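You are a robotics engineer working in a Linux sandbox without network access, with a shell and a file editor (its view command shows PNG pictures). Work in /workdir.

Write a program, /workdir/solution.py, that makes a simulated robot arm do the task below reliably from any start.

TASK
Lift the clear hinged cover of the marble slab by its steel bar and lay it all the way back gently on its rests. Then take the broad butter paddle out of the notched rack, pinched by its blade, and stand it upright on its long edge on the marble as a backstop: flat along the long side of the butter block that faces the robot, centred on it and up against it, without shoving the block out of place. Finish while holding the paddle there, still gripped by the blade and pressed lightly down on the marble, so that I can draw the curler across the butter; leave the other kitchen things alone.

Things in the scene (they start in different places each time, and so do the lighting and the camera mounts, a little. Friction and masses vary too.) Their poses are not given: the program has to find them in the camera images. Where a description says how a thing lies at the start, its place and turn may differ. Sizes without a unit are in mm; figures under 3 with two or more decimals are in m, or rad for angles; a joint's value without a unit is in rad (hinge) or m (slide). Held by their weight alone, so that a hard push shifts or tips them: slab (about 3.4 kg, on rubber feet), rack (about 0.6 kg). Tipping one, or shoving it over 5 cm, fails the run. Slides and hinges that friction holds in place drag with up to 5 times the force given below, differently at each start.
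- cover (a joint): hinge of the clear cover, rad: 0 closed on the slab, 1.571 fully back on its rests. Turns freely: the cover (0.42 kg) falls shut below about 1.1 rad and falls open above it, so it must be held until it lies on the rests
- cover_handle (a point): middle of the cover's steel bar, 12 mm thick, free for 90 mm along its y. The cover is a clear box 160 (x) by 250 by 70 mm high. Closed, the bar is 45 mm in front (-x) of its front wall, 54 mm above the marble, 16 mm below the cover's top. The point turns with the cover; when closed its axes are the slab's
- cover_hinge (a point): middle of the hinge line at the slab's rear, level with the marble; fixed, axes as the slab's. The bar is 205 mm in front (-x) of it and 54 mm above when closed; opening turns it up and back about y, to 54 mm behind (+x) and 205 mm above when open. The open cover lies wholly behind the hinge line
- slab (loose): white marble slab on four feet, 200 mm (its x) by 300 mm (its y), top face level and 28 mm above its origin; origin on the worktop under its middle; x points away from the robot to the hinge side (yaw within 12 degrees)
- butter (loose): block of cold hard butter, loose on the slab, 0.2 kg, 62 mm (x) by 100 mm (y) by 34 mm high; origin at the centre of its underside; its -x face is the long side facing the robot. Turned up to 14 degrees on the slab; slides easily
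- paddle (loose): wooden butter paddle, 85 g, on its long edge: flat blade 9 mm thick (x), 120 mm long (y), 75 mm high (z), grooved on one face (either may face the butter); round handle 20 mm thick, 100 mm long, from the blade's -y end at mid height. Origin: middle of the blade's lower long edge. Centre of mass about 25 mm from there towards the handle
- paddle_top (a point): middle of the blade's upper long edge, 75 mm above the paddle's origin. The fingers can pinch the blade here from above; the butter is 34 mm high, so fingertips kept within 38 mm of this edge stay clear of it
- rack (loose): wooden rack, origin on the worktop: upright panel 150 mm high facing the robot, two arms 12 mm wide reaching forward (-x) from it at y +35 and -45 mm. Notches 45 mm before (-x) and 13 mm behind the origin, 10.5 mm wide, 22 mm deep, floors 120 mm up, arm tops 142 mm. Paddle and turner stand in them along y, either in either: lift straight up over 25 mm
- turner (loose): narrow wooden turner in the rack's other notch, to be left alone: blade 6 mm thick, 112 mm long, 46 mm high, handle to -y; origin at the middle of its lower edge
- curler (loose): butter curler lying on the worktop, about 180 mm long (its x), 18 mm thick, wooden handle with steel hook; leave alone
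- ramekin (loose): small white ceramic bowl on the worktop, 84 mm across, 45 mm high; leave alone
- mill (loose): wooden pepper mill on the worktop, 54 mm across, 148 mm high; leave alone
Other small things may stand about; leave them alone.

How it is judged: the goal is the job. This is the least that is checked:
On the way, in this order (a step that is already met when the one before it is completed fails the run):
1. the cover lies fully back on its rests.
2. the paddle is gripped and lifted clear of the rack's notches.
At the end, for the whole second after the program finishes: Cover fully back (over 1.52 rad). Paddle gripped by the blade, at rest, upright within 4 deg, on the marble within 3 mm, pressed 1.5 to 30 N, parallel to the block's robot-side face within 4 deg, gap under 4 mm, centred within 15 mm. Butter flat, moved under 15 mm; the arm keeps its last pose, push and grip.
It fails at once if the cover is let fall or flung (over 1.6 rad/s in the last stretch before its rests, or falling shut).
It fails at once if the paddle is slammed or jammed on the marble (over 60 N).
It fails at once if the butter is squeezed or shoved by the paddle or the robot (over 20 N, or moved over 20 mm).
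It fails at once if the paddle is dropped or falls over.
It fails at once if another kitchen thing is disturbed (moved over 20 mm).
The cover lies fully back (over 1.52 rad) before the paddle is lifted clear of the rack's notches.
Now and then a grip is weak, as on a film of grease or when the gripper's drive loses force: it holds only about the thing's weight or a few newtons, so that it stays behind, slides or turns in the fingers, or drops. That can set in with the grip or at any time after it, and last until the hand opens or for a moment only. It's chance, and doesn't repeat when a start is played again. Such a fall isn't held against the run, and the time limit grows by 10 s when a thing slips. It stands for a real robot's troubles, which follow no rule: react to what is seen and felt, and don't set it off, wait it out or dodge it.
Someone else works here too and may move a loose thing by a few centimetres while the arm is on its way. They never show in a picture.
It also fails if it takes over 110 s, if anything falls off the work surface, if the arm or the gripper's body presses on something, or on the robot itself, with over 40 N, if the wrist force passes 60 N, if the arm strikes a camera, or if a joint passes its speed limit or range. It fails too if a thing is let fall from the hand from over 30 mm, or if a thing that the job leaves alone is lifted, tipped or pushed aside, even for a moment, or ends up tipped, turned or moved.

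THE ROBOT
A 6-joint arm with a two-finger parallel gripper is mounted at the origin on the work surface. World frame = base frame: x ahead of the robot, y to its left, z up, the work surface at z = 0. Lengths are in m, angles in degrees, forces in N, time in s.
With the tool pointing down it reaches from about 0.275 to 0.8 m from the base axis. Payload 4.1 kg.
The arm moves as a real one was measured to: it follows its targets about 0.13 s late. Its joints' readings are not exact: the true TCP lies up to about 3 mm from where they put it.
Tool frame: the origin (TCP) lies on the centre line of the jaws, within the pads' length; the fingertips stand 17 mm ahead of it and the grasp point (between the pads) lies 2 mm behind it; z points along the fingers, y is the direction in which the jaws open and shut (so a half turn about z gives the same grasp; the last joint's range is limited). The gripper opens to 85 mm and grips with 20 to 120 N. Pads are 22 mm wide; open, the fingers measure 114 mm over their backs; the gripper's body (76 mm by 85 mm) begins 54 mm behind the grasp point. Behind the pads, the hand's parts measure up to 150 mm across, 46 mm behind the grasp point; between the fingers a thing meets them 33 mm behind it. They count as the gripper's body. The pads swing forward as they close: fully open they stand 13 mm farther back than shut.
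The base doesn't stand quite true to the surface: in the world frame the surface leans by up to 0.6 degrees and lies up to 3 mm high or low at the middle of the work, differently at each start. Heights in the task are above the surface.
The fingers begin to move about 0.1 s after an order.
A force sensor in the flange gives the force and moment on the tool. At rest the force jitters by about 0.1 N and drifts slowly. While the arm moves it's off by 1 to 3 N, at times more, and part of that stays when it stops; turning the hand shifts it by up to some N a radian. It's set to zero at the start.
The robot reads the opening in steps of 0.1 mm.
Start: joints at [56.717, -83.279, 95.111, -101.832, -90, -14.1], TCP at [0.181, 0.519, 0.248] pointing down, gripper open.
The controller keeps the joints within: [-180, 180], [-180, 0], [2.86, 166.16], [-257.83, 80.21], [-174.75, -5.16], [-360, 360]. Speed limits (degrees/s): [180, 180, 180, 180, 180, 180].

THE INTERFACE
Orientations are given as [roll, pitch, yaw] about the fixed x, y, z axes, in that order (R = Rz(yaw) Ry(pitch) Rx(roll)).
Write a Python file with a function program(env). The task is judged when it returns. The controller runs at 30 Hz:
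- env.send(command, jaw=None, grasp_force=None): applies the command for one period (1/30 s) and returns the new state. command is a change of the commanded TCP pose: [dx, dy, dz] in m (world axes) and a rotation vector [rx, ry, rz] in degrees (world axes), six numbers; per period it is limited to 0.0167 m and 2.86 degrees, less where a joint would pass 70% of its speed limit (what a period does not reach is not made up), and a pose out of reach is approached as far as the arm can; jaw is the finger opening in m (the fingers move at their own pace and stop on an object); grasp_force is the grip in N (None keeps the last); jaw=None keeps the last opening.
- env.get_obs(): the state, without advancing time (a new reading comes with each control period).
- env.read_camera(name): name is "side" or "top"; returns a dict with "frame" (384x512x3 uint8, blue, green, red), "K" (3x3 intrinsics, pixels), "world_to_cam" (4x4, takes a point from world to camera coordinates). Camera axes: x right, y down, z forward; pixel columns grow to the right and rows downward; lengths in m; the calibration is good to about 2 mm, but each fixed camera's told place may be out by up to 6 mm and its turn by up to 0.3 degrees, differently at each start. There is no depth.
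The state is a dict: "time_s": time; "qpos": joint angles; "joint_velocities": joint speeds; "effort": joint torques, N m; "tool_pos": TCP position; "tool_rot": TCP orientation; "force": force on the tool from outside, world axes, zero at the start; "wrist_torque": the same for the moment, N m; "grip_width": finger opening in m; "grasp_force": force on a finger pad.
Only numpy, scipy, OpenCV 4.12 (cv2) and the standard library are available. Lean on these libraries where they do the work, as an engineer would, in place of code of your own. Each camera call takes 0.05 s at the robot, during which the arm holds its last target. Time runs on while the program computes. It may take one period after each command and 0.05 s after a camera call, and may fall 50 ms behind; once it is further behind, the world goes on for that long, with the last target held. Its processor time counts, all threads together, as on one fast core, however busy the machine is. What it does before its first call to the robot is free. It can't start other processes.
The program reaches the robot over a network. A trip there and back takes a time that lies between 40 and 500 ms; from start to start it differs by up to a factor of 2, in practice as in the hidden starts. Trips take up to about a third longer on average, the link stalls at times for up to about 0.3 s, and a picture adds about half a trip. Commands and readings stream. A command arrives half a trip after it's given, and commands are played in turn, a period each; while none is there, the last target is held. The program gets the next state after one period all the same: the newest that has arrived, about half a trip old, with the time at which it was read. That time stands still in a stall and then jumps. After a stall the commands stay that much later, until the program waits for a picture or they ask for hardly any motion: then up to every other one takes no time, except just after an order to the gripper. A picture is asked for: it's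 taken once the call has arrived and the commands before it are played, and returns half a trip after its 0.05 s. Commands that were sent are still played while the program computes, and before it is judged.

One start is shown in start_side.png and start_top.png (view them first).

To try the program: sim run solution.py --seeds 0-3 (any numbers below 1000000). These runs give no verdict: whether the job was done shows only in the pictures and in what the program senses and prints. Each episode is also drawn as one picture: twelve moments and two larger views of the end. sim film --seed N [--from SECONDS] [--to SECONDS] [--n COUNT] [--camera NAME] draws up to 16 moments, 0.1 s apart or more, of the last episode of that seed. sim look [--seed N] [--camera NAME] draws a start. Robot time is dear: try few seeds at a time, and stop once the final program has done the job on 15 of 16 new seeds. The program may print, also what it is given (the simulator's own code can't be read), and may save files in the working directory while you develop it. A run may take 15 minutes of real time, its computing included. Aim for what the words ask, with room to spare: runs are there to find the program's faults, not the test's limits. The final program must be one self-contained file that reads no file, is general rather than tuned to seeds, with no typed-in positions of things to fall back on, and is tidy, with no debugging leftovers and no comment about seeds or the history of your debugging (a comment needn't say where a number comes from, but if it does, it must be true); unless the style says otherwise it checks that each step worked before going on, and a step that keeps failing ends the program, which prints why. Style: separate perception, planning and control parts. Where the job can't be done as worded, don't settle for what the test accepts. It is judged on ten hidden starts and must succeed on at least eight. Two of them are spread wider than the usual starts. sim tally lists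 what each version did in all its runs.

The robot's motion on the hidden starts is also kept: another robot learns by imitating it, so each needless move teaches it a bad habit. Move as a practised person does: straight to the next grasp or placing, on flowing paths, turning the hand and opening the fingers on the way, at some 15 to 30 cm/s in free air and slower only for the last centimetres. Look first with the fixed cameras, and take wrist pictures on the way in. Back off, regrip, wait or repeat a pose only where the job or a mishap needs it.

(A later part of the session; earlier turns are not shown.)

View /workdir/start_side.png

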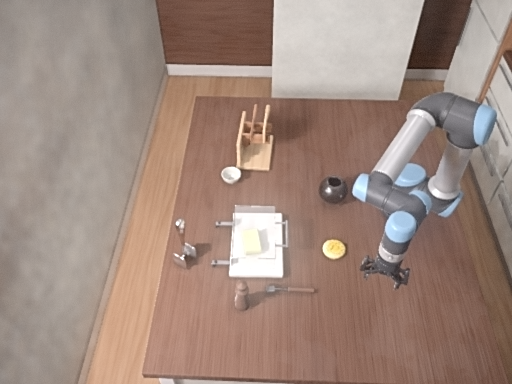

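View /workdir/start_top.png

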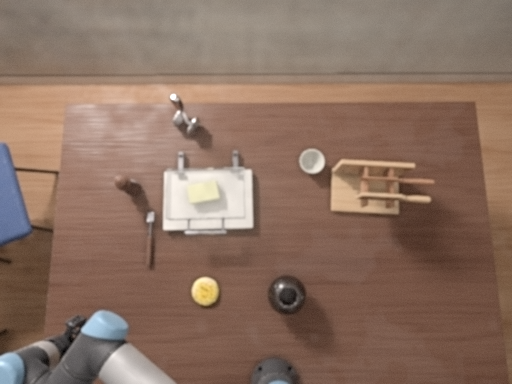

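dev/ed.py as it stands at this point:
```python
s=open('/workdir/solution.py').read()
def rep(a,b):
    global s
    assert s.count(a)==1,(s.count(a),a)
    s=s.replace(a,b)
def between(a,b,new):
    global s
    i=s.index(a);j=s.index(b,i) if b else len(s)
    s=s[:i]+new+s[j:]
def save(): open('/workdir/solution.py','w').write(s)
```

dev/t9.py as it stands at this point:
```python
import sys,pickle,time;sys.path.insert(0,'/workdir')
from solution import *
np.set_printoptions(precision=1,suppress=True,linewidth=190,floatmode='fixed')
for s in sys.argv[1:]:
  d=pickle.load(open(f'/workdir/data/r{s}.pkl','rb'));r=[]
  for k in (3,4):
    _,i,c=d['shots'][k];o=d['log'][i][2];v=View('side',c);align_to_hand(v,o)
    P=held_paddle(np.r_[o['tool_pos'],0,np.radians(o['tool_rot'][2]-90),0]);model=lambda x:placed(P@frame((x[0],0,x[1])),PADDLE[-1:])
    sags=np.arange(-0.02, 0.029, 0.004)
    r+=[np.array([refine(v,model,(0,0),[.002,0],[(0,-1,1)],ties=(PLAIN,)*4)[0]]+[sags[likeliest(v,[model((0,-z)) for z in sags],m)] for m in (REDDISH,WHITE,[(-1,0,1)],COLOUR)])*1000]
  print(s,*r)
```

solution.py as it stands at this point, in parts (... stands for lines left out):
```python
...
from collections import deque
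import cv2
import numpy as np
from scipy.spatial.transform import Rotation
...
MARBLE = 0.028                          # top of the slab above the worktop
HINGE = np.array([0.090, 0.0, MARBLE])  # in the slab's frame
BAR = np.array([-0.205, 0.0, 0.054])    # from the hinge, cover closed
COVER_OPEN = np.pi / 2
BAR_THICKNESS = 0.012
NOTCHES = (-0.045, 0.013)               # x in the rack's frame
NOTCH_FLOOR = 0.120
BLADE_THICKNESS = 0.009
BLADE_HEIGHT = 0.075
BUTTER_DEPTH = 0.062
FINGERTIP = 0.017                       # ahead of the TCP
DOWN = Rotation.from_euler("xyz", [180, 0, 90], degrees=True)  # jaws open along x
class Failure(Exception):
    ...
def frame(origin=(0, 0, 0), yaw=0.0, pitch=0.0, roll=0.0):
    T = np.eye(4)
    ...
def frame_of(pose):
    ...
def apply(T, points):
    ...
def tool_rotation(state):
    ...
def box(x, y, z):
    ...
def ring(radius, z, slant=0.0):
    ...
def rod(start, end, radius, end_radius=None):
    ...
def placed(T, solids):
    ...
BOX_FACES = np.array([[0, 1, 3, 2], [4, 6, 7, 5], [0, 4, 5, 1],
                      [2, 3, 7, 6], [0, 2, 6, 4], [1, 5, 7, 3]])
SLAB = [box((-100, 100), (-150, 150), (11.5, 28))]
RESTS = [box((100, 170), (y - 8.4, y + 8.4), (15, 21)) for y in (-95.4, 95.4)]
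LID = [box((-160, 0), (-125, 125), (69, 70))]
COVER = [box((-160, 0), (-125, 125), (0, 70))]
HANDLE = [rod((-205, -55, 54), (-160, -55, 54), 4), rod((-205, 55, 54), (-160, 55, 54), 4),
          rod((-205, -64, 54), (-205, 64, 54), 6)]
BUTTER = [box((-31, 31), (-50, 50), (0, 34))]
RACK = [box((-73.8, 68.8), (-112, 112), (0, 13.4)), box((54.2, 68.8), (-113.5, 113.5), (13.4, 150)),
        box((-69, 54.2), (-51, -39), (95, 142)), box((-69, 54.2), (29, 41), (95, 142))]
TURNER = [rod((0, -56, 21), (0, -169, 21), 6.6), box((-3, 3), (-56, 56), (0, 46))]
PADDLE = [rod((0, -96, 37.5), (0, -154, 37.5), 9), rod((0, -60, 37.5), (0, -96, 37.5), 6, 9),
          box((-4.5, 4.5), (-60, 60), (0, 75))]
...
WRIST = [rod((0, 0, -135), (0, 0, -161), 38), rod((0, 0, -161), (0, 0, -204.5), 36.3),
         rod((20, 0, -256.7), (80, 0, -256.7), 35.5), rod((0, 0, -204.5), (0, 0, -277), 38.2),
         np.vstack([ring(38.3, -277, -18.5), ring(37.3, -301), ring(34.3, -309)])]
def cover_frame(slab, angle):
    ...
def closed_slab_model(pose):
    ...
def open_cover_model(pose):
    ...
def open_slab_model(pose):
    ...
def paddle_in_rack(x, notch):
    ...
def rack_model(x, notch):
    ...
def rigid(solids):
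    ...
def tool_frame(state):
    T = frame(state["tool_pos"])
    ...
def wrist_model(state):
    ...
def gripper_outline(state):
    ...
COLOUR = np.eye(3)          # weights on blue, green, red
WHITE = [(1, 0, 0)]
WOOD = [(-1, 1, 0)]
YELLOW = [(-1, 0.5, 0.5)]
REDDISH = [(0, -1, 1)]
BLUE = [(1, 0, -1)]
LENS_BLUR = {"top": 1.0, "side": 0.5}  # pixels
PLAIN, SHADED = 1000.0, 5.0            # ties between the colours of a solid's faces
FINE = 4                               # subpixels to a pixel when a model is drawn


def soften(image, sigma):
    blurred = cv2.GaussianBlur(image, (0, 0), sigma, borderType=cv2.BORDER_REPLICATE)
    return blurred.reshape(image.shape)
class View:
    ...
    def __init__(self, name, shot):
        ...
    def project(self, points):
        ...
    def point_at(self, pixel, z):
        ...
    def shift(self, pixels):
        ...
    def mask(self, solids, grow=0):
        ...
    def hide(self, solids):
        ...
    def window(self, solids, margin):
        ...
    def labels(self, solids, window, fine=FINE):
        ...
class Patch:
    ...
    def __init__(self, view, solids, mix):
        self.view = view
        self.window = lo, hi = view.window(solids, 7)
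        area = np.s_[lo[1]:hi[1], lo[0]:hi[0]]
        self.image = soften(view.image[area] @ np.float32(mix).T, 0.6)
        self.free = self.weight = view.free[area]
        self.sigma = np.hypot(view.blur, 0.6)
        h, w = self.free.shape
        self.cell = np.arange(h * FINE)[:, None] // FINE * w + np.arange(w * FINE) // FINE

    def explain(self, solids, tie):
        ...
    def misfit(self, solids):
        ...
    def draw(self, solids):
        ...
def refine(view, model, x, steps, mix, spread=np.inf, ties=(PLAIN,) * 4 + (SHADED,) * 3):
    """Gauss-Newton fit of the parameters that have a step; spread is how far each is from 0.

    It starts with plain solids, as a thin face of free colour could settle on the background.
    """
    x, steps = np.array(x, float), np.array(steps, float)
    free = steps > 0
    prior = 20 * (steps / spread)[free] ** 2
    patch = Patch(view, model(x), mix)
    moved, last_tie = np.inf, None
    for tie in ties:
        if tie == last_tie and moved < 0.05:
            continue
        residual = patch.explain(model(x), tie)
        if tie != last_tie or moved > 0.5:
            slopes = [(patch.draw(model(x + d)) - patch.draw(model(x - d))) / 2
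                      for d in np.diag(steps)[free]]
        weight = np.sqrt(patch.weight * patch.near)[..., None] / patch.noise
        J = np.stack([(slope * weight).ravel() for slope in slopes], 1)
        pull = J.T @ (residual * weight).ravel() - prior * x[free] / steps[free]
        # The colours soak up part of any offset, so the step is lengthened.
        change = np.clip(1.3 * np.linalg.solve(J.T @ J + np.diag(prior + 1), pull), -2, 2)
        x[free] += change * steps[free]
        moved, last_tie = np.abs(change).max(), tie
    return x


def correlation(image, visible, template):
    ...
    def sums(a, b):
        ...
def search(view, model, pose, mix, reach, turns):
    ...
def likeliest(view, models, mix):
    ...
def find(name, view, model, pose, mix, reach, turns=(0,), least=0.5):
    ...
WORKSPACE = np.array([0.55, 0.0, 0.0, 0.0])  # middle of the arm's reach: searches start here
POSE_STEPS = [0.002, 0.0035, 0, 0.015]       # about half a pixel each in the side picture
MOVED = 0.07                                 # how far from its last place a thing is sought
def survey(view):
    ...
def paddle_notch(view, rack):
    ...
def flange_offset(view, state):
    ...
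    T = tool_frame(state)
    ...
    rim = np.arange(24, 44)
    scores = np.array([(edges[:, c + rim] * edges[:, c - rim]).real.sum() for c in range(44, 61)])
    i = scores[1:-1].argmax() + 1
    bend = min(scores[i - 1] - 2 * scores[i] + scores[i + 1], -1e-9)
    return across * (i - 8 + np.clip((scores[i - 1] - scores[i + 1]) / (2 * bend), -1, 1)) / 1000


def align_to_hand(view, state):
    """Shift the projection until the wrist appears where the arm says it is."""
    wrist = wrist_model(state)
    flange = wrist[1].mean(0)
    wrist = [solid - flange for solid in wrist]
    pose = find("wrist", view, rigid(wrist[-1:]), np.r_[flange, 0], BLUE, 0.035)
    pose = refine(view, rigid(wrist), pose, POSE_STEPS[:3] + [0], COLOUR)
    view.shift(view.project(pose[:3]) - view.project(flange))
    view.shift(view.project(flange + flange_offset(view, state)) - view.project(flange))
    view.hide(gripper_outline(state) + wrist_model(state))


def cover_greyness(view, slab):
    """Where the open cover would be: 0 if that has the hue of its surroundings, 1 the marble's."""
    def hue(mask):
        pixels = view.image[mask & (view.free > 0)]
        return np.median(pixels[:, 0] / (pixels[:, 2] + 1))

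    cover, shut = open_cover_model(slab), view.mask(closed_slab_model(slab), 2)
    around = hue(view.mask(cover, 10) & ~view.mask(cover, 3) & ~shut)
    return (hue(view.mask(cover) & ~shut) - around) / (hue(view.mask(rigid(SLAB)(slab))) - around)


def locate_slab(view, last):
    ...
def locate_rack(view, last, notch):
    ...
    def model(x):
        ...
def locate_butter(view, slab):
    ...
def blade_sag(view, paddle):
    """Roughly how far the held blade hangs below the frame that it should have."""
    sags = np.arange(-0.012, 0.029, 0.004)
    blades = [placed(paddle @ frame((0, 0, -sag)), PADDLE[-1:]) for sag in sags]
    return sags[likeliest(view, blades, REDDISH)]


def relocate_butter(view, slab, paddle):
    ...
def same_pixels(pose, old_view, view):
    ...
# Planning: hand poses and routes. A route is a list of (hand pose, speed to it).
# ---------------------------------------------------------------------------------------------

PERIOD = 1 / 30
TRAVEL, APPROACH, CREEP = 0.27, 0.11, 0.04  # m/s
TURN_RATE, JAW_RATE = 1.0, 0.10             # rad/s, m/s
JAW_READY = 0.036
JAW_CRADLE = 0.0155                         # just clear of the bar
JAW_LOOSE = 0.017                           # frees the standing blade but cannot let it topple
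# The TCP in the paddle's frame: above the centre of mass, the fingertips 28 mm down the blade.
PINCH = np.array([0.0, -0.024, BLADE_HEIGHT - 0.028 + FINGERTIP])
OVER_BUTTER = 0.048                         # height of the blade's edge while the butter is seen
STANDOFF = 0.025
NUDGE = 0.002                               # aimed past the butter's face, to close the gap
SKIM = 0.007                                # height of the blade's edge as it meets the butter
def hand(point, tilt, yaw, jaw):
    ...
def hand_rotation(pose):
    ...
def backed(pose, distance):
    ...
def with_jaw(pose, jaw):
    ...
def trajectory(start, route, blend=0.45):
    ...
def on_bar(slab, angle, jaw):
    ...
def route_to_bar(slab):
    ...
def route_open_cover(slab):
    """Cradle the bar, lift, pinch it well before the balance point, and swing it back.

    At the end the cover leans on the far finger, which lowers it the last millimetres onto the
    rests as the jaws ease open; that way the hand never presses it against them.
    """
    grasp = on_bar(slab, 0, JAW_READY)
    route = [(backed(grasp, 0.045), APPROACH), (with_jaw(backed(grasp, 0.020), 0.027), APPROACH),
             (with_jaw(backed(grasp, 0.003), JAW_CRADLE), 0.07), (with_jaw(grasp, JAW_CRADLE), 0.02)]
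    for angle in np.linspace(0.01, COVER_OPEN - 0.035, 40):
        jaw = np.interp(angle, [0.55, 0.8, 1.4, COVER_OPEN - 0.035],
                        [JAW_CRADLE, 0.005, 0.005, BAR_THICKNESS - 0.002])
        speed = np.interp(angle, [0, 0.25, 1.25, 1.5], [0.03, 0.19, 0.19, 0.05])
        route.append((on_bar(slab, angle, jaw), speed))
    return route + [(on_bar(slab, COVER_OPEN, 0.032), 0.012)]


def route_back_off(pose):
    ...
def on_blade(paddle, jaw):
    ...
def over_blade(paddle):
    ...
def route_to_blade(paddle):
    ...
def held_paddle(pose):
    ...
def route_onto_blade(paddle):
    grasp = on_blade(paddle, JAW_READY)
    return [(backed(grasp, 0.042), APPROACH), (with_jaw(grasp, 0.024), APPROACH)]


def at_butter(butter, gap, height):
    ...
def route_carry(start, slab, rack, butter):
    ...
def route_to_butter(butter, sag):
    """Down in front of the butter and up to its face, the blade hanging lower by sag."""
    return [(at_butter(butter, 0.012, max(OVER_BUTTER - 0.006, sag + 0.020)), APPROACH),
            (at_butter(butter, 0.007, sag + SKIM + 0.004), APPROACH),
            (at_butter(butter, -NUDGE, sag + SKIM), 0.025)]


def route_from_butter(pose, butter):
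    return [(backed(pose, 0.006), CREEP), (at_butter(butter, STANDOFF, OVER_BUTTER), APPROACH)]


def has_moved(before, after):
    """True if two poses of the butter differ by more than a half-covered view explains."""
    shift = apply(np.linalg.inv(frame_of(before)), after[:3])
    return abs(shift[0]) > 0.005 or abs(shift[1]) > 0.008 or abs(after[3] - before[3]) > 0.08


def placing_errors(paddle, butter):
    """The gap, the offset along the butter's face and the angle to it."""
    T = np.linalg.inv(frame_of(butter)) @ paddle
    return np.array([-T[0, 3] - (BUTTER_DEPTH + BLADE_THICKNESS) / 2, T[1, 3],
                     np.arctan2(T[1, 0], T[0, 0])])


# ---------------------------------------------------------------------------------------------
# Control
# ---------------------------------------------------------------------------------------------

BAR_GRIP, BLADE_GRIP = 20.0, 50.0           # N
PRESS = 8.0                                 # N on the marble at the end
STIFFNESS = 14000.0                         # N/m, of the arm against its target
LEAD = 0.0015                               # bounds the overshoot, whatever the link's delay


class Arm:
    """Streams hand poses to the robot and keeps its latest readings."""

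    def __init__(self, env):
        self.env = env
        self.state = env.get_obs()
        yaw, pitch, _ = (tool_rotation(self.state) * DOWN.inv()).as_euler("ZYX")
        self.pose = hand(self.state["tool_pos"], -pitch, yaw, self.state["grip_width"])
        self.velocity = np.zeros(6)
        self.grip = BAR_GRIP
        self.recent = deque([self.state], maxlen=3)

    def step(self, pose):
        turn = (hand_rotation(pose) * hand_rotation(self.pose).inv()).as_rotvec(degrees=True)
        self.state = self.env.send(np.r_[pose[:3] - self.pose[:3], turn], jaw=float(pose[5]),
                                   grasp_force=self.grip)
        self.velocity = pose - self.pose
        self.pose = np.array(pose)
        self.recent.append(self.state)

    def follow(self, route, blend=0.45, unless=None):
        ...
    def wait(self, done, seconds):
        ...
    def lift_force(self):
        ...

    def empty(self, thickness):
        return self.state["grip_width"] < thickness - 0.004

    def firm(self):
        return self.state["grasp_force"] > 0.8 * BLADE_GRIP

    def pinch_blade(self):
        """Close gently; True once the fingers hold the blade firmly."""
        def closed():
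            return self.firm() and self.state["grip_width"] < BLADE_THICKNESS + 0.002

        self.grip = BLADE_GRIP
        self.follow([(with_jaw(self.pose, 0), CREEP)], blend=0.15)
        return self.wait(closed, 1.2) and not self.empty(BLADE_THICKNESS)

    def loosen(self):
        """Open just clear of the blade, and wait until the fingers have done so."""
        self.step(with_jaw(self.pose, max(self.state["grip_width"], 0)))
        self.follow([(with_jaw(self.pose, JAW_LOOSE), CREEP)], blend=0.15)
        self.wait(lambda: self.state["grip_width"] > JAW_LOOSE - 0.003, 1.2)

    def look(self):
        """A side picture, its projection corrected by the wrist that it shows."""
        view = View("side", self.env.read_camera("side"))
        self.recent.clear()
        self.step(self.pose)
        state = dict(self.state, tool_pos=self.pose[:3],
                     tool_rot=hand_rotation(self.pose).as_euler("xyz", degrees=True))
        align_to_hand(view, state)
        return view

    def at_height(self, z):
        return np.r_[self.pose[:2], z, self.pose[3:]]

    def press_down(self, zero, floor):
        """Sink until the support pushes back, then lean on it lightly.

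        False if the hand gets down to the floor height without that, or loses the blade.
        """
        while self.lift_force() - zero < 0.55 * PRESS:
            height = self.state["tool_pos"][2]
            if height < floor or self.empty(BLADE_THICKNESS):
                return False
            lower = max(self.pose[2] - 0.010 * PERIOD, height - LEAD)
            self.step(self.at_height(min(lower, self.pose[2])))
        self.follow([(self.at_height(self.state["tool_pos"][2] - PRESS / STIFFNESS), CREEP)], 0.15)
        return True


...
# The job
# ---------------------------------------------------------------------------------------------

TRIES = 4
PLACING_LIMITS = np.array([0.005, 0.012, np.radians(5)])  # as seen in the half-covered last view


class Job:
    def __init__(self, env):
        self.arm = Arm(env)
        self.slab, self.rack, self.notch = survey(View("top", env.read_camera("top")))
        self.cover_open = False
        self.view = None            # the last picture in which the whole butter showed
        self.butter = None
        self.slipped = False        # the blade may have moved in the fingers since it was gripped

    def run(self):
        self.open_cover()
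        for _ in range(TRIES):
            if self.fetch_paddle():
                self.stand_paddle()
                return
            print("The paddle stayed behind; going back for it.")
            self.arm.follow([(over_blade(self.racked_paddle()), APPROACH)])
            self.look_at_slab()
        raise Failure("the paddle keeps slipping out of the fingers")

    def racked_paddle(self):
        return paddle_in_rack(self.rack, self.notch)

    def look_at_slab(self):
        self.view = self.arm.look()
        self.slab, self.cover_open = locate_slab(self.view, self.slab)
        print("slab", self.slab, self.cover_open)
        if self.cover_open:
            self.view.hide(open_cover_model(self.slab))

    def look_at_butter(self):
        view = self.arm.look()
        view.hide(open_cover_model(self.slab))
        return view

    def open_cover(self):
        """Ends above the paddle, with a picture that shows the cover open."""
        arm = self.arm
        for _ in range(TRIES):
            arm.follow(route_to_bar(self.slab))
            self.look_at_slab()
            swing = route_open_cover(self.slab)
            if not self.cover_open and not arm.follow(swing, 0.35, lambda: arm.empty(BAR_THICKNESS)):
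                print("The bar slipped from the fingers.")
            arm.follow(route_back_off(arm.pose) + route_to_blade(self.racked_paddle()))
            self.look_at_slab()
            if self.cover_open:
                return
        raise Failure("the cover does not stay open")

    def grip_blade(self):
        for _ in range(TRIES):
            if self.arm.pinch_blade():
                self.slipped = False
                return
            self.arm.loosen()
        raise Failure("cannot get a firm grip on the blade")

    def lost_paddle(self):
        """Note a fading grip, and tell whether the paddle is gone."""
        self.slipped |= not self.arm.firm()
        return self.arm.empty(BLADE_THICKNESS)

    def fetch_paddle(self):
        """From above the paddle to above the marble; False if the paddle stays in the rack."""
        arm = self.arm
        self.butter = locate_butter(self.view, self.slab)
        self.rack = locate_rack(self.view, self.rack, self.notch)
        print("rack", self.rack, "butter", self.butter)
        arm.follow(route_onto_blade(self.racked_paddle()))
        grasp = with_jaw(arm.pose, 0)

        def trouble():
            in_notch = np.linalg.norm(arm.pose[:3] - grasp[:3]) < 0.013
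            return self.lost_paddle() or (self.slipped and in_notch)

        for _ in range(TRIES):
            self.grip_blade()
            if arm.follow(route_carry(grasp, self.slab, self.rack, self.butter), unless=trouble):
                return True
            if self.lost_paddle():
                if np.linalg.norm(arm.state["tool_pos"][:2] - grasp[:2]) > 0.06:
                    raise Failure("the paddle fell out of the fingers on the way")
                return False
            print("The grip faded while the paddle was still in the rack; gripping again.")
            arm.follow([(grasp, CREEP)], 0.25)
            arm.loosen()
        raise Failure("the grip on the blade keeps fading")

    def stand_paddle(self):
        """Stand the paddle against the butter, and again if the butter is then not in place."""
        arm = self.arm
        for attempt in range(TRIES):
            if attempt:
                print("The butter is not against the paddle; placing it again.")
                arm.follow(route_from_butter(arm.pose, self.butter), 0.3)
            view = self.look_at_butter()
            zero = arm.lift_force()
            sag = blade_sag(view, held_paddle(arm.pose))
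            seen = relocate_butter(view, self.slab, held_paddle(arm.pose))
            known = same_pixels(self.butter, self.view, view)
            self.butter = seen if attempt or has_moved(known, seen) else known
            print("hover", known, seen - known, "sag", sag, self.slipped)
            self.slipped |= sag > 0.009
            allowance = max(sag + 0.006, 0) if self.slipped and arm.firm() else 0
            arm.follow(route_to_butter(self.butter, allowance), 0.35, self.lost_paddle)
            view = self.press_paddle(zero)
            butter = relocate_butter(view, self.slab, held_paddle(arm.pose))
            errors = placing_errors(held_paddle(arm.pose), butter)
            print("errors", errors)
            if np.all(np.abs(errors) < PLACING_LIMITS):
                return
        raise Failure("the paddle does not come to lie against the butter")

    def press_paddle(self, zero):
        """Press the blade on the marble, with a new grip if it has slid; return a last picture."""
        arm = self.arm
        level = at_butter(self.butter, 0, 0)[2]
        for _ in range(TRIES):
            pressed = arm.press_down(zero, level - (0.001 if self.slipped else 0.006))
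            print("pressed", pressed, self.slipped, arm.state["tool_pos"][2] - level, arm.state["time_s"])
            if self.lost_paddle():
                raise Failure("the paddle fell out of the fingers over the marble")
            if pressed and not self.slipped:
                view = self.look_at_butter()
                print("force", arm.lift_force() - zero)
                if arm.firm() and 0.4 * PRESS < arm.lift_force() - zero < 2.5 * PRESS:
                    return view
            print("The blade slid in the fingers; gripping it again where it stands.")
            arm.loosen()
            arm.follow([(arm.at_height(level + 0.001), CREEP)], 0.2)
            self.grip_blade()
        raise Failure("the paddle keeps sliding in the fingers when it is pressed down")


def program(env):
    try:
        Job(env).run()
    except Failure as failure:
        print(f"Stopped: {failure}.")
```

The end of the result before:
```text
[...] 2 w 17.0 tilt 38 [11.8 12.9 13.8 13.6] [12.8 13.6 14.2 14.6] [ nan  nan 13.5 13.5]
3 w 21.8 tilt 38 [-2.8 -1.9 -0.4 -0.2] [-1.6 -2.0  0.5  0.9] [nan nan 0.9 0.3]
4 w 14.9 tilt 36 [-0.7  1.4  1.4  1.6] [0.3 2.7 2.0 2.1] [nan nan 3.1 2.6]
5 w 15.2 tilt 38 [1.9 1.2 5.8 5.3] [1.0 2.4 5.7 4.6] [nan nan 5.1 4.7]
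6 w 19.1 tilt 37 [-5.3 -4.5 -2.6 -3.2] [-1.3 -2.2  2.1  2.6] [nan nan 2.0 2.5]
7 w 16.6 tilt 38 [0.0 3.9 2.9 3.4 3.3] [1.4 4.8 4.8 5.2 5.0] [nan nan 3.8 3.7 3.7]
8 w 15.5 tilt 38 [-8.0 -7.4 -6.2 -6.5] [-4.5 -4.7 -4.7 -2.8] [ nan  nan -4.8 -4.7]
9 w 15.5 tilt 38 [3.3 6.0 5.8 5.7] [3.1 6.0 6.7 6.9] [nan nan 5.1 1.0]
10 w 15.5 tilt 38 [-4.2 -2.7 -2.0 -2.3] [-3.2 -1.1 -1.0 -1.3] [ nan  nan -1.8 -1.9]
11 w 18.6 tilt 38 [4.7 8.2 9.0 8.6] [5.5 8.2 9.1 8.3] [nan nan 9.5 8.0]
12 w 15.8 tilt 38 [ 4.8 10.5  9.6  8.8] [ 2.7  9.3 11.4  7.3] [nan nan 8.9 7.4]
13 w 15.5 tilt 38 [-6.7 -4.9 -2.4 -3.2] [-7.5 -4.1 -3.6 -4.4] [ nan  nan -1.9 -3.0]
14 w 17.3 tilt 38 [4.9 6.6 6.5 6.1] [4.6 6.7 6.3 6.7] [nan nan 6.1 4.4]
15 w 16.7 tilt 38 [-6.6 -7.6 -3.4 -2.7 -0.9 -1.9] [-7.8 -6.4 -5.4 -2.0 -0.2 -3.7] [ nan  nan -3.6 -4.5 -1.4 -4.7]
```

```bash
cd /workdir/dev; python3 - <<'E'
from ed import *
between("def align_to_hand","def cover_greyness",'''def align_to_hand(view, state, paddle=None):
    """Shift the projection until the wrist appears where the arm says it is.

    Sideways, which is the way the jaws close, the flange's symmetry gives a second opinion and
    a held paddle a third.
    """
    wrist = wrist_model(state)
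    flange = wrist[1].mean(0)
    centred = [solid - flange for solid in wrist]
    pose = find("wrist", view, rigid(centred[-1:]), np.r_[flange, 0], BLUE, 0.035)
    pose = refine(view, rigid(centred), pose, POSE_STEPS[:3] + [0], COLOUR)
    view.shift(view.project(pose[:3]) - view.project(flange))
    view.hide(gripper_outline(state) + wrist)
    shift = view.project(flange + flange_offset(view, state)) - view.project(flange)
    if paddle is None:
        view.shift(0.6 * shift)
        return

    def blade(x):
        return placed(frame((x[0], 0, 0)) @ paddle, PADDLE[-1:])

    x = refine(view, blade, [0], POSE_STEPS[:1], REDDISH, ties=(PLAIN,) * 4)
    by_blade = view.project(blade(x)[0][0]) - view.project(blade([0])[0][0])
    view.shift([np.median([0, shift[0], by_blade[0]]), 0])


''')
rep("likeliest(view, blades, REDDISH)","likeliest(view, blades, WHITE)")
rep("JAW_CRADLE = 0.0155 ","JAW_CRADLE = 0.018  ")
rep("[0.55, 0.8, 1.4,","[0.45, 0.85, 1.4,")
rep("(with_jaw(grasp, 0.024), APPROACH)]","(with_jaw(grasp, 0.024), APPROACH),\n            (with_jaw(grasp, 0), CREEP)]")
between("def has_moved","def placing_errors",'''def has_moved(before, after):
    """True if two poses of the butter differ by more than a half-covered view explains."""
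    shift = apply(np.linalg.inv(frame_of(before)), after[:3])
    return abs(shift[0]) > 0.005 or abs(shift[1]) > 0.008 or abs(after[3] - before[3]) > 0.12


''')
between("def placing_errors","# ----",'''def lies_against(paddle, butter):
    """Gap, centring and angle, with limits that allow for a half-covered view of the butter."""
    T = np.linalg.inv(frame_of(butter)) @ paddle
    gap = -T[0, 3] - (BUTTER_DEPTH + BLADE_THICKNESS) / 2
    print("errors", gap, T[1, 3], np.degrees(T[1, 0]))
    return gap < 0.004 and abs(T[1, 3]) < 0.012 and abs(T[1, 0]) < np.sin(np.radians(5))


''')
rep('''        yaw, pitch, _ = (tool_rotation(self.state) * DOWN.inv()).as_euler("ZYX")
        self.pose = hand(self.state["tool_pos"], -pitch, yaw, self.state["grip_width"])
''','''        self.pose = self.measured_pose(self.state["grip_width"])
''')
rep('''    def step(self, pose):''','''    def measured_pose(self, jaw):
        yaw, pitch, _ = (tool_rotation(self.state) * DOWN.inv()).as_euler("ZYX")
        return hand(self.state["tool_pos"], -pitch, yaw, jaw)

    def step(self, pose):''')
between("    def pinch_blade","    def loosen",'''    def pinch_blade(self):
        """Close gently; True once the fingers hold the blade firmly."""
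        def closed():
            return self.firm() and self.state["grip_width"] < BLADE_THICKNESS + 0.002

        self.follow([(with_jaw(self.pose, 0), CREEP)], blend=0.15)
        self.wait(lambda: closed() or self.empty(BLADE_THICKNESS), 1.2)
        return closed() and not self.empty(BLADE_THICKNESS)

''')
between("    def look(self)","    def at_height",'''    def look(self, holding=False):
        """A side picture, its projection corrected by the wrist that it shows."""
        def arrived():
            return np.linalg.norm(self.state["tool_pos"] - self.pose[:3]) < 0.002

        for _ in range(ARM_LAG):
            self.step(self.pose)
        view = View("side", self.env.read_camera("side"))
        self.recent.clear()
        self.step(self.pose)
        if not self.wait(arrived, 1.5):  # a command was cut short at a limit of the arm
            self.pose = self.measured_pose(self.pose[5])
        align_to_hand(view, self.state, held_paddle(self.pose) if holding else None)
        return view

''')
between("    def press_down","        self.follow([(self.at_height",'''    def press_down(self, zero, level):
        """Sink until the support, expected at this level, pushes back; then lean on it lightly.

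        False if the blade gives way in the fingers instead.
        """
        while self.lift_force() - zero < 0.55 * PRESS:
            height = self.state["tool_pos"][2]
            if height < level - (0.006 if self.firm() else 0.001):
                return False
            lower = max(self.pose[2] - 0.010 * PERIOD, height - LEAD)
            self.step(self.at_height(min(lower, self.pose[2])))
''')
rep("LEAD = 0.0015 ","ARM_LAG = 3                                 # periods for the arm to catch up before a picture\nLEAD = 0.0015 ")
between("TRIES = 4",None,'''TRIES = 4


class Job:
    def __init__(self, env):
        self.arm = Arm(env)
        self.slab, self.rack, self.notch = survey(View("top", env.read_camera("top")))
        self.cover_open = False
        self.view = None            # the last picture, while it shows the whole butter as it lies
        self.butter = None
        self.slipped = False        # the blade may have moved in the fingers since it was gripped

    def run(self):
        self.open_cover()
        self.fetch_paddle()
        self.stand_paddle()

    def racked_paddle(self):
        return paddle_in_rack(self.rack, self.notch)

    def look_at_slab(self):
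        self.view = self.arm.look()
        self.slab, self.cover_open = locate_slab(self.view, self.slab)
        print("slab", self.slab, self.cover_open)
        if self.cover_open:
            self.view.hide(open_cover_model(self.slab))

    def look_at_butter(self):
        view = self.arm.look(holding=True)
        view.hide(open_cover_model(self.slab))
        return view

    def open_cover(self):
        """Ends above the paddle, with a picture that shows the cover open."""
        arm = self.arm
        for _ in range(TRIES):
            arm.follow(route_to_bar(self.slab))
            self.look_at_slab()
            if not self.cover_open and not arm.follow(route_open_cover(self.slab), 0.35,
                                                      lambda: arm.empty(BAR_THICKNESS)):
                print("The bar slipped from the fingers.")
                arm.follow(route_back_off(arm.pose))
                continue
            arm.follow(route_back_off(arm.pose) + route_to_blade(self.racked_paddle()))
            self.look_at_slab()
            if self.cover_open:
                return
        raise Failure("the cover does not stay open")

    def grip_blade(self):
        """False if there is nothing between the fingers."""
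        for _ in range(TRIES):
            if self.arm.pinch_blade():
                self.slipped = False
                return True
            if self.arm.empty(BLADE_THICKNESS):
                return False
            self.arm.loosen()
        raise Failure("cannot get a firm grip on the blade")

    def lost_paddle(self):
        """Note a fading grip, and tell whether the paddle is gone."""
        self.slipped |= not self.arm.firm()
        return self.arm.empty(BLADE_THICKNESS)

    def fetch_paddle(self):
        """From above the rack to above the marble, with the paddle in hand."""
        arm = self.arm
        arm.grip = BLADE_GRIP
        for _ in range(TRIES):
            self.butter = locate_butter(self.view, self.slab)
            self.rack = locate_rack(self.view, self.rack, self.notch)
            print("rack", self.rack, "butter", self.butter)
            arm.follow(route_onto_blade(self.racked_paddle()))
            if self.carry_paddle():
                return
            print("The paddle stayed behind; going back for it.")
            arm.follow([(over_blade(self.racked_paddle()), APPROACH)])
            self.look_at_slab()
        raise Failure("cannot get the paddle out of the rack")

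    def carry_paddle(self):
        """Grip the blade and carry it; False if the hand comes away from the rack empty."""
        arm = self.arm
        grasp = arm.pose

        def trouble():
            in_notch = np.linalg.norm(arm.pose[:3] - grasp[:3]) < 0.013
            return self.lost_paddle() or (self.slipped and in_notch)

        for _ in range(TRIES):
            if not self.grip_blade():
                return False
            if arm.follow(route_carry(grasp, self.slab, self.rack, self.butter), unless=trouble):
                return True
            if self.lost_paddle():
                if np.linalg.norm(arm.state["tool_pos"][:2] - grasp[:2]) > 0.06:
                    raise Failure("the paddle fell on the way, and cannot be pinched lying flat")
                return False
            print("The grip faded while the paddle was still in the rack; gripping again.")
            arm.follow([(grasp, CREEP)], 0.25)
            arm.loosen()
        raise Failure("the grip on the blade keeps fading")

    def stand_paddle(self):
        """From above the marble, stand the paddle against the butter and press it down."""
        arm = self.arm
        for _ in range(2 * TRIES):
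            view = self.look_at_butter()
            zero = arm.lift_force()
            sag = blade_sag(view, held_paddle(arm.pose))
            self.slipped |= sag > 0.010
            print("sag", sag, self.slipped)
            if self.lost_paddle():
                self.catch_paddle()
            elif not self.update_butter(view):
                print("The butter has been moved; following it.")
            elif not arm.follow(route_to_butter(self.butter, self.allowance(sag)), 0.35,
                                self.lost_paddle):
                self.catch_paddle()
            elif self.press_paddle(zero):
                return
            arm.follow(route_from_butter(arm.pose, self.butter), 0.3)
        raise Failure("the paddle does not come to lie against the butter")

    def allowance(self, sag):
        """Extra height for a blade that has slid down and is now held too firmly to slide back."""
        return max(sag, 0) + 0.005 if self.slipped and self.arm.firm() else 0

    def update_butter(self, view):
        """Keep to the earlier, whole view of the butter if that still holds; False if not."""
        earlier, self.view = self.view, None
        seen = relocate_butter(view, self.slab, held_paddle(self.arm.pose))
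        known = seen if earlier is None else same_pixels(self.butter, earlier, view)
        print("hover", known, seen - known)
        moved = has_moved(known, seen)
        self.butter = seen if moved else known
        return not moved

    def catch_paddle(self):
        """The blade slid out just above the marble: grip it again if it landed on its edge."""
        arm = self.arm
        print("The paddle slid out over the marble; feeling for it below.")
        above = arm.measured_pose(JAW_READY)
        below = np.r_[above[:2], at_butter(self.butter, 0, 0.002)[2], above[3:]]
        arm.follow([(above, APPROACH)], 0.25)
        zero = arm.lift_force()
        if not (arm.follow([(below, CREEP / 3)], 0.25, lambda: arm.lift_force() - zero > PRESS / 2)
                and self.grip_blade()):
            raise Failure("the paddle fell over on the marble, and cannot be pinched lying flat")

    def press_paddle(self, zero):
        """Press the blade on the marble, gripping anew if it has slid; True if it lies right."""
        arm = self.arm
        level = at_butter(self.butter, 0, 0)[2]
        for _ in range(TRIES):
            if arm.press_down(zero, level) and not self.lost_paddle() and not self.slipped:
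                view, paddle = self.look_at_butter(), held_paddle(arm.pose)
                print("force", arm.lift_force() - zero, arm.state["tool_pos"][2] - level)
                if arm.firm() and 0.4 * PRESS < arm.lift_force() - zero < 2.5 * PRESS:
                    return lies_against(paddle, relocate_butter(view, self.slab, paddle))
            print("The blade slid in the fingers; gripping it again where it stands.")
            arm.loosen()
            arm.follow([(arm.at_height(level + 0.001), CREEP)], 0.2)
            if not self.grip_blade():
                raise Failure("the paddle is no longer between the fingers")
        raise Failure("the paddle keeps sliding in the fingers when it is pressed down")


def program(env):
    try:
        Job(env).run()
    except Failure as failure:
        print(f"Stopped: {failure}.")
''')
rep('''def route_from_butter(pose, butter):
    return [(backed(pose, 0.006), CREEP), (at_butter(butter, STANDOFF, OVER_BUTTER), APPROACH)]
''','''def route_from_butter(pose, butter):
    """Straight up, for the butter may not be where it was, and over to where it can be seen."""
    goal = at_butter(butter, STANDOFF, OVER_BUTTER)
    return [(np.r_[pose[:2], goal[2], pose[3:]], APPROACH), (goal, APPROACH)]
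''')
save()
E
cat > t11.py <<'E'
import sys,pickle,time;sys.path.insert(0,'/workdir')
from solution import *
from multiprocessing import Pool
np.set_printoptions(precision=1,suppress=True,linewidth=190,floatmode='fixed')
def one(s):
  d=pickle.load(open(f'/workdir/data/r{s}.pkl','rb'));top=View('top',d['shots'][0][2]);sl,r,n=survey(top);sl0=refine(top,closed_slab_model,sl,POSE_STEPS,WHITE);bt=locate_butter(top,sl)
  rt=refine(top,lambda x:rack_model(x,n),r,POSE_STEPS+[.004,0,0],COLOUR);g=[]
  for k in (1,2):
    _,i,c=d['shots'][k];o=d['log'][i][2];v=View('side',c);align_to_hand(v,o);sl,op=locate_slab(v,sl);g.append(cover_greyness(v,sl))
  v.hide(open_cover_model(sl));b=locate_butter(v,sl);x=locate_rack(v,r,n)
  rel=(paddle_in_rack(x,n)[:2,3]-b[:2])-(paddle_in_rack(rt,n)[:2,3]-bt[:2])
  k=next(k for k in range(3,len(d['shots'])) if d['log'][d['shots'][k][1]][2]['tool_pos'][2]<.15)
  _,i,c=d['shots'][k];o=d['log'][i][2];v=View('side',c);P=held_paddle(np.r_[o['tool_pos'],0,np.radians(o['tool_rot'][2]-90),0]);align_to_hand(v,o,P);v.hide(open_cover_model(sl))
  return s,np.array(g)*100,'paddle-butter side-top',rel*1000,'yaw',np.degrees([b[3]-bt[3],x[3]-rt[3]]),'shift',x[4:5]*1000,'sag',blade_sag(v,P)*1000//1
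for r in Pool(4).map(one,sys.argv[1:]): print(*r)
E
OPENBLAS_NUM_THREADS=1 python3 t11.py $(seq 0 15)
```

```text
0 [ 1.1 90.5] paddle-butter side-top [2.6 4.9] yaw [-1.7  0.5] shift [-0.1] sag -12.0
1 [-1.4 81.0] paddle-butter side-top [0.0 4.5] yaw [ 1.1 -0.4] shift [0.2] sag -8.0
2 [ 0.0 93.7] paddle-butter side-top [0.8 5.1] yaw [0.5 0.2] shift [1.6] sag -4.0
3 [ 1.9 87.0] paddle-butter side-top [-0.5  3.6] yaw [ 0.2 -0.2] shift [1.2] sag -4.0
4 [ 4.0 90.9] paddle-butter side-top [3.6 0.2] yaw [1.9 0.3] shift [2.9] sag -8.0
5 [ 0.7 88.3] paddle-butter side-top [4.4 2.5] yaw [ 0.3 -0.2] shift [0.2] sag 8.0
6 [-5.3 85.4] paddle-butter side-top [-4.0  3.6] yaw [ 0.1 -0.5] shift [-3.2] sag -4.0
7 [ 2.2 85.0] paddle-butter side-top [0.7 5.8] yaw [-0.4 -0.1] shift [1.0] sag 0.0
8 [12.2 85.4] paddle-butter side-top [2.1 1.1] yaw [2.7 0.2] shift [-3.1] sag 0.0
9 [ 5.5 88.7] paddle-butter side-top [ 5.1 -5.2] yaw [ 0.2 -0.1] shift [-0.2] sag -12.0
10 [10.4 79.8] paddle-butter side-top [2.6 3.8] yaw [-0.9  0.2] shift [2.6] sag 0.0
11 [ 9.2 80.5] paddle-butter side-top [-0.4  1.7] yaw [-0.1 -0.6] shift [-1.8] sag 12.0
12 [ 5.7 79.1] paddle-butter side-top [ 3.1 -1.0] yaw [ 0.6 -0.7] shift [-11.3] sag 8.0
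13 [ 2.0 83.2] paddle-butter side-top [4.8 5.4] yaw [ 0.4 -1.2] shift [-2.8] sag 4.0
14 [ 3.2 84.5] paddle-butter side-top [0.3 4.3] yaw [-0.5  0.0] shift [0.8] sag -12.0
15 [ 0.5 83.5] paddle-butter side-top [2.0 0.8] yaw [ 0.3 -1.1] shift [-0.1] sag 4.0
```

```bash
cd /workdir/dev; cat > t12.py <<'E'
import sys,pickle,time;sys.path.insert(0,'/workdir')
from solution import *
from multiprocessing import Pool
np.set_printoptions(precision=1,suppress=True,linewidth=200,floatmode='fixed')
M=rigid(BUTTER);st=POSE_STEPS[:3]+[.04]
def one(s):
  d=pickle.load(open(f'/workdir/data/r{s}.pkl','rb'));top=View('top',d['shots'][0][2]);sl,r,n=survey(top);bt=locate_butter(top,sl)
  T=[refine(top,M,bt+[0,0,0,e],[.002,.002,0,.04],YELLOW,ties=(SHADED,)*10)[3] for e in(-.05,.05)];t=np.mean(T)
  out=[bt[3]-t,T[0]-T[1]]
  _,i,c=d['shots'][2];o=d['log'][i][2];v=View('side',c);align_to_hand(v,o);sl,op=locate_slab(v,sl);v.hide(open_cover_model(sl));b=locate_butter(v,sl);out.append(b[3]-t)
  for mix,tie in ((YELLOW,PLAIN),(YELLOW,SHADED),(YELLOW,.3),(COLOUR,.3),(COLOUR,SHADED),([(-1,0,0),(-2,1,1)],1)):
    for e in (-.05,.05): out.append(refine(v,M,b+[0,0,0,e],st,mix,ties=(tie,)*10)[3]-t)
  return np.degrees(out)
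R=np.array(Pool(4).map(one,range(16)));print(R);print(R.mean(0),R.std(0),sep='\n')
E
OPENBLAS_NUM_THREADS=1 python3 t12.py
```

```text
[[ 0.2 -1.3 -1.5 -2.6  0.6 -2.6  0.7 -3.3  0.7 -5.8 -3.1 -6.3 -2.7 -4.0  0.7]
 [-0.2 -1.2  1.0 -1.2  1.1 -1.0  1.4 -1.0  1.5  3.7  3.9  2.9  3.6  0.7  2.2]
 [ 0.2 -0.9  0.7 -1.1  1.6 -1.7  0.8 -1.7  0.7 -0.1  0.6 -1.0 -0.9 -1.2 -0.2]
 [-0.1 -1.0  0.1 -0.4  1.1 -1.0  0.7 -1.6  0.4 -0.8  0.2 -2.0 -2.1 -1.0  0.3]
 [-0.3 -1.2  1.9  2.1  3.7 -0.2  2.0 -0.2  1.8  1.4  1.7 -0.3  0.2 -0.2  1.0]
 [ 0.1 -1.1  0.4 -0.0  1.5 -0.5  1.0 -0.5  1.0  0.9  1.3  0.7  0.4 -0.2  0.8]
 [-0.4 -1.1 -0.2 -0.9  0.7 -1.2  0.7 -1.3  0.6 -1.0 -1.0 -1.0 -1.0 -2.0  0.3]
 [ 0.1 -1.1 -0.2 -1.1  0.6 -1.0  0.7 -1.0  0.8 -1.9  1.8 -1.9  3.4 -0.0  1.7]
 [-0.2 -1.5  2.5  0.4  3.4  0.2  3.2  0.2  3.3 -0.4  5.5 -0.4  8.7  0.0  5.1]
 [-0.3 -0.9 -0.1 -1.9  1.8 -0.8  2.0 -0.8  2.1  1.1  1.4  1.5  1.5  1.4  2.5]
 [ 0.2 -0.5 -0.6 -1.1  0.4 -1.0  0.4 -1.0  0.5 -4.4  4.2 -4.1  3.4 -2.4  1.4]
 [ 0.1 -1.1  0.1 -0.3  2.0 -0.9  0.7 -1.2  0.6 -0.2  0.1 -0.7 -0.9 -0.7  0.3]
 [-0.1 -1.0  0.5  0.1  2.2 -0.6  0.9 -0.7  0.8  1.0  1.2  1.1  1.1 -0.1  0.9]
 [-0.1 -1.0  0.1 -0.3  2.1 -1.7  0.4 -1.8  0.4 -0.9  0.2 -0.9 -1.6 -1.2 -0.7]
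 [ 0.2 -1.1 -0.3 -2.2  0.4 -1.0  1.5 -1.0  1.6  0.4  0.2  1.1  1.1  0.6  2.0]
 [-0.2 -1.3  0.2 -0.3  1.5 -1.6  0.8 -1.7  0.7 -0.6  0.6 -6.2 -7.2 -1.7  0.2]]
[-0.0 -1.1  0.3 -0.7  1.6 -1.0  1.1 -1.1  1.1 -0.5  1.2 -1.1  0.4 -0.8  1.2]
[0.2 0.2 0.9 1.1 1.0 0.6 0.7 0.8 0.8 2.2 2.0 2.5 3.4 1.3 1.3]
```

```bash
cd /workdir/dev; python3 - <<'E'
from ed import *
rep("self.sigma = np.hypot(view.blur, 0.6)","self.sigma = np.linalg.norm([view.blur, 0.6, HUE_BLUR if np.sum(mix) == 0 else 0])")
rep("PLAIN, SHADED =","HUE_BLUR = 1.2                         # hue is less sharp than brightness\nDAMP=1\nPLAIN, SHADED =")
rep("np.diag(prior + 1)","np.diag(prior + DAMP)")
save()
E
cat > t12.py <<'E'
import sys,pickle,time;sys.path.insert(0,'/workdir')
import solution
from solution import *
from multiprocessing import Pool
np.set_printoptions(precision=2,suppress=True,linewidth=200,floatmode='fixed')
M=rigid(BUTTER);st=POSE_STEPS[:3]+[.04]
def one(s):
  d=pickle.load(open(f'/workdir/data/r{s}.pkl','rb'));top=View('top',d['shots'][0][2]);sl,r,n=survey(top);bt=locate_butter(top,sl)
  _,i,c=d['shots'][2];o=d['log'][i][2];v=View('side',c);align_to_hand(v,o);sl,op=locate_slab(v,sl);v.hide(open_cover_model(sl));b=locate_butter(v,sl);out=[]
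  t=np.mean([refine(top,M,bt+[0,0,0,e],[.002,.002,0,.04],YELLOW,ties=(SHADED,)*10)[3] for e in(-.05,.05)])
  for hb in (0,.8,1.2,1.6):
   for dm in (1,.05):
    solution.HUE_BLUR=hb;solution.DAMP=dm
    y=[refine(v,M,b+[e/20,e/15,0,e],st,YELLOW,ties=(SHADED,)*8) for e in (-.05,.05)]
    out.append([np.degrees(y[1][3]-y[0][3]),np.degrees((y[0][3]+y[1][3])/2-t),(y[1]-y[0])[0]*1000,(y[1]-y[0])[1]*1000,(y[1]+y[0]-2*b)[0]*500,Patch(v,M(y[0]),YELLOW).misfit(M((y[0]+y[1])/2))/1000])
  solution.HUE_BLUR=1.2;solution.DAMP=1
  return out
R=np.array(Pool(4).map(one,range(16)));print(np.hstack([R.mean(0),R.std(0)]))
E
OPENBLAS_NUM_THREADS=1 python3 t12.py
```

```text
[[ 2.34  0.05  1.61  2.60 -0.07  8.15  0.69  0.64  0.64  0.91  0.23  1.55]
 [ 2.27  0.07  1.57  2.53 -0.06  8.16  0.71  0.64  0.64  0.90  0.22  1.55]
 [ 1.21  0.16  0.81  1.31 -0.02  5.37  0.66  0.62  0.57  0.66  0.12  1.46]
 [ 1.21  0.15  0.82  1.34 -0.02  5.38  0.65  0.63  0.57  0.68  0.11  1.47]
 [ 0.53  0.21  0.36  0.76  0.01  3.56  0.47  0.68  0.41  0.46  0.11  1.53]
 [ 0.52  0.18  0.35  0.72 -0.01  3.55  0.36  0.69  0.38  0.37  0.08  1.53]
 [ 0.23  0.27  0.18  0.31 -0.00  2.37  0.27  0.73  0.24  0.26  0.12  1.54]
 [ 0.20  0.26  0.17  0.33 -0.00  2.37  0.29  0.73  0.23  0.25  0.13  1.54]]
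```

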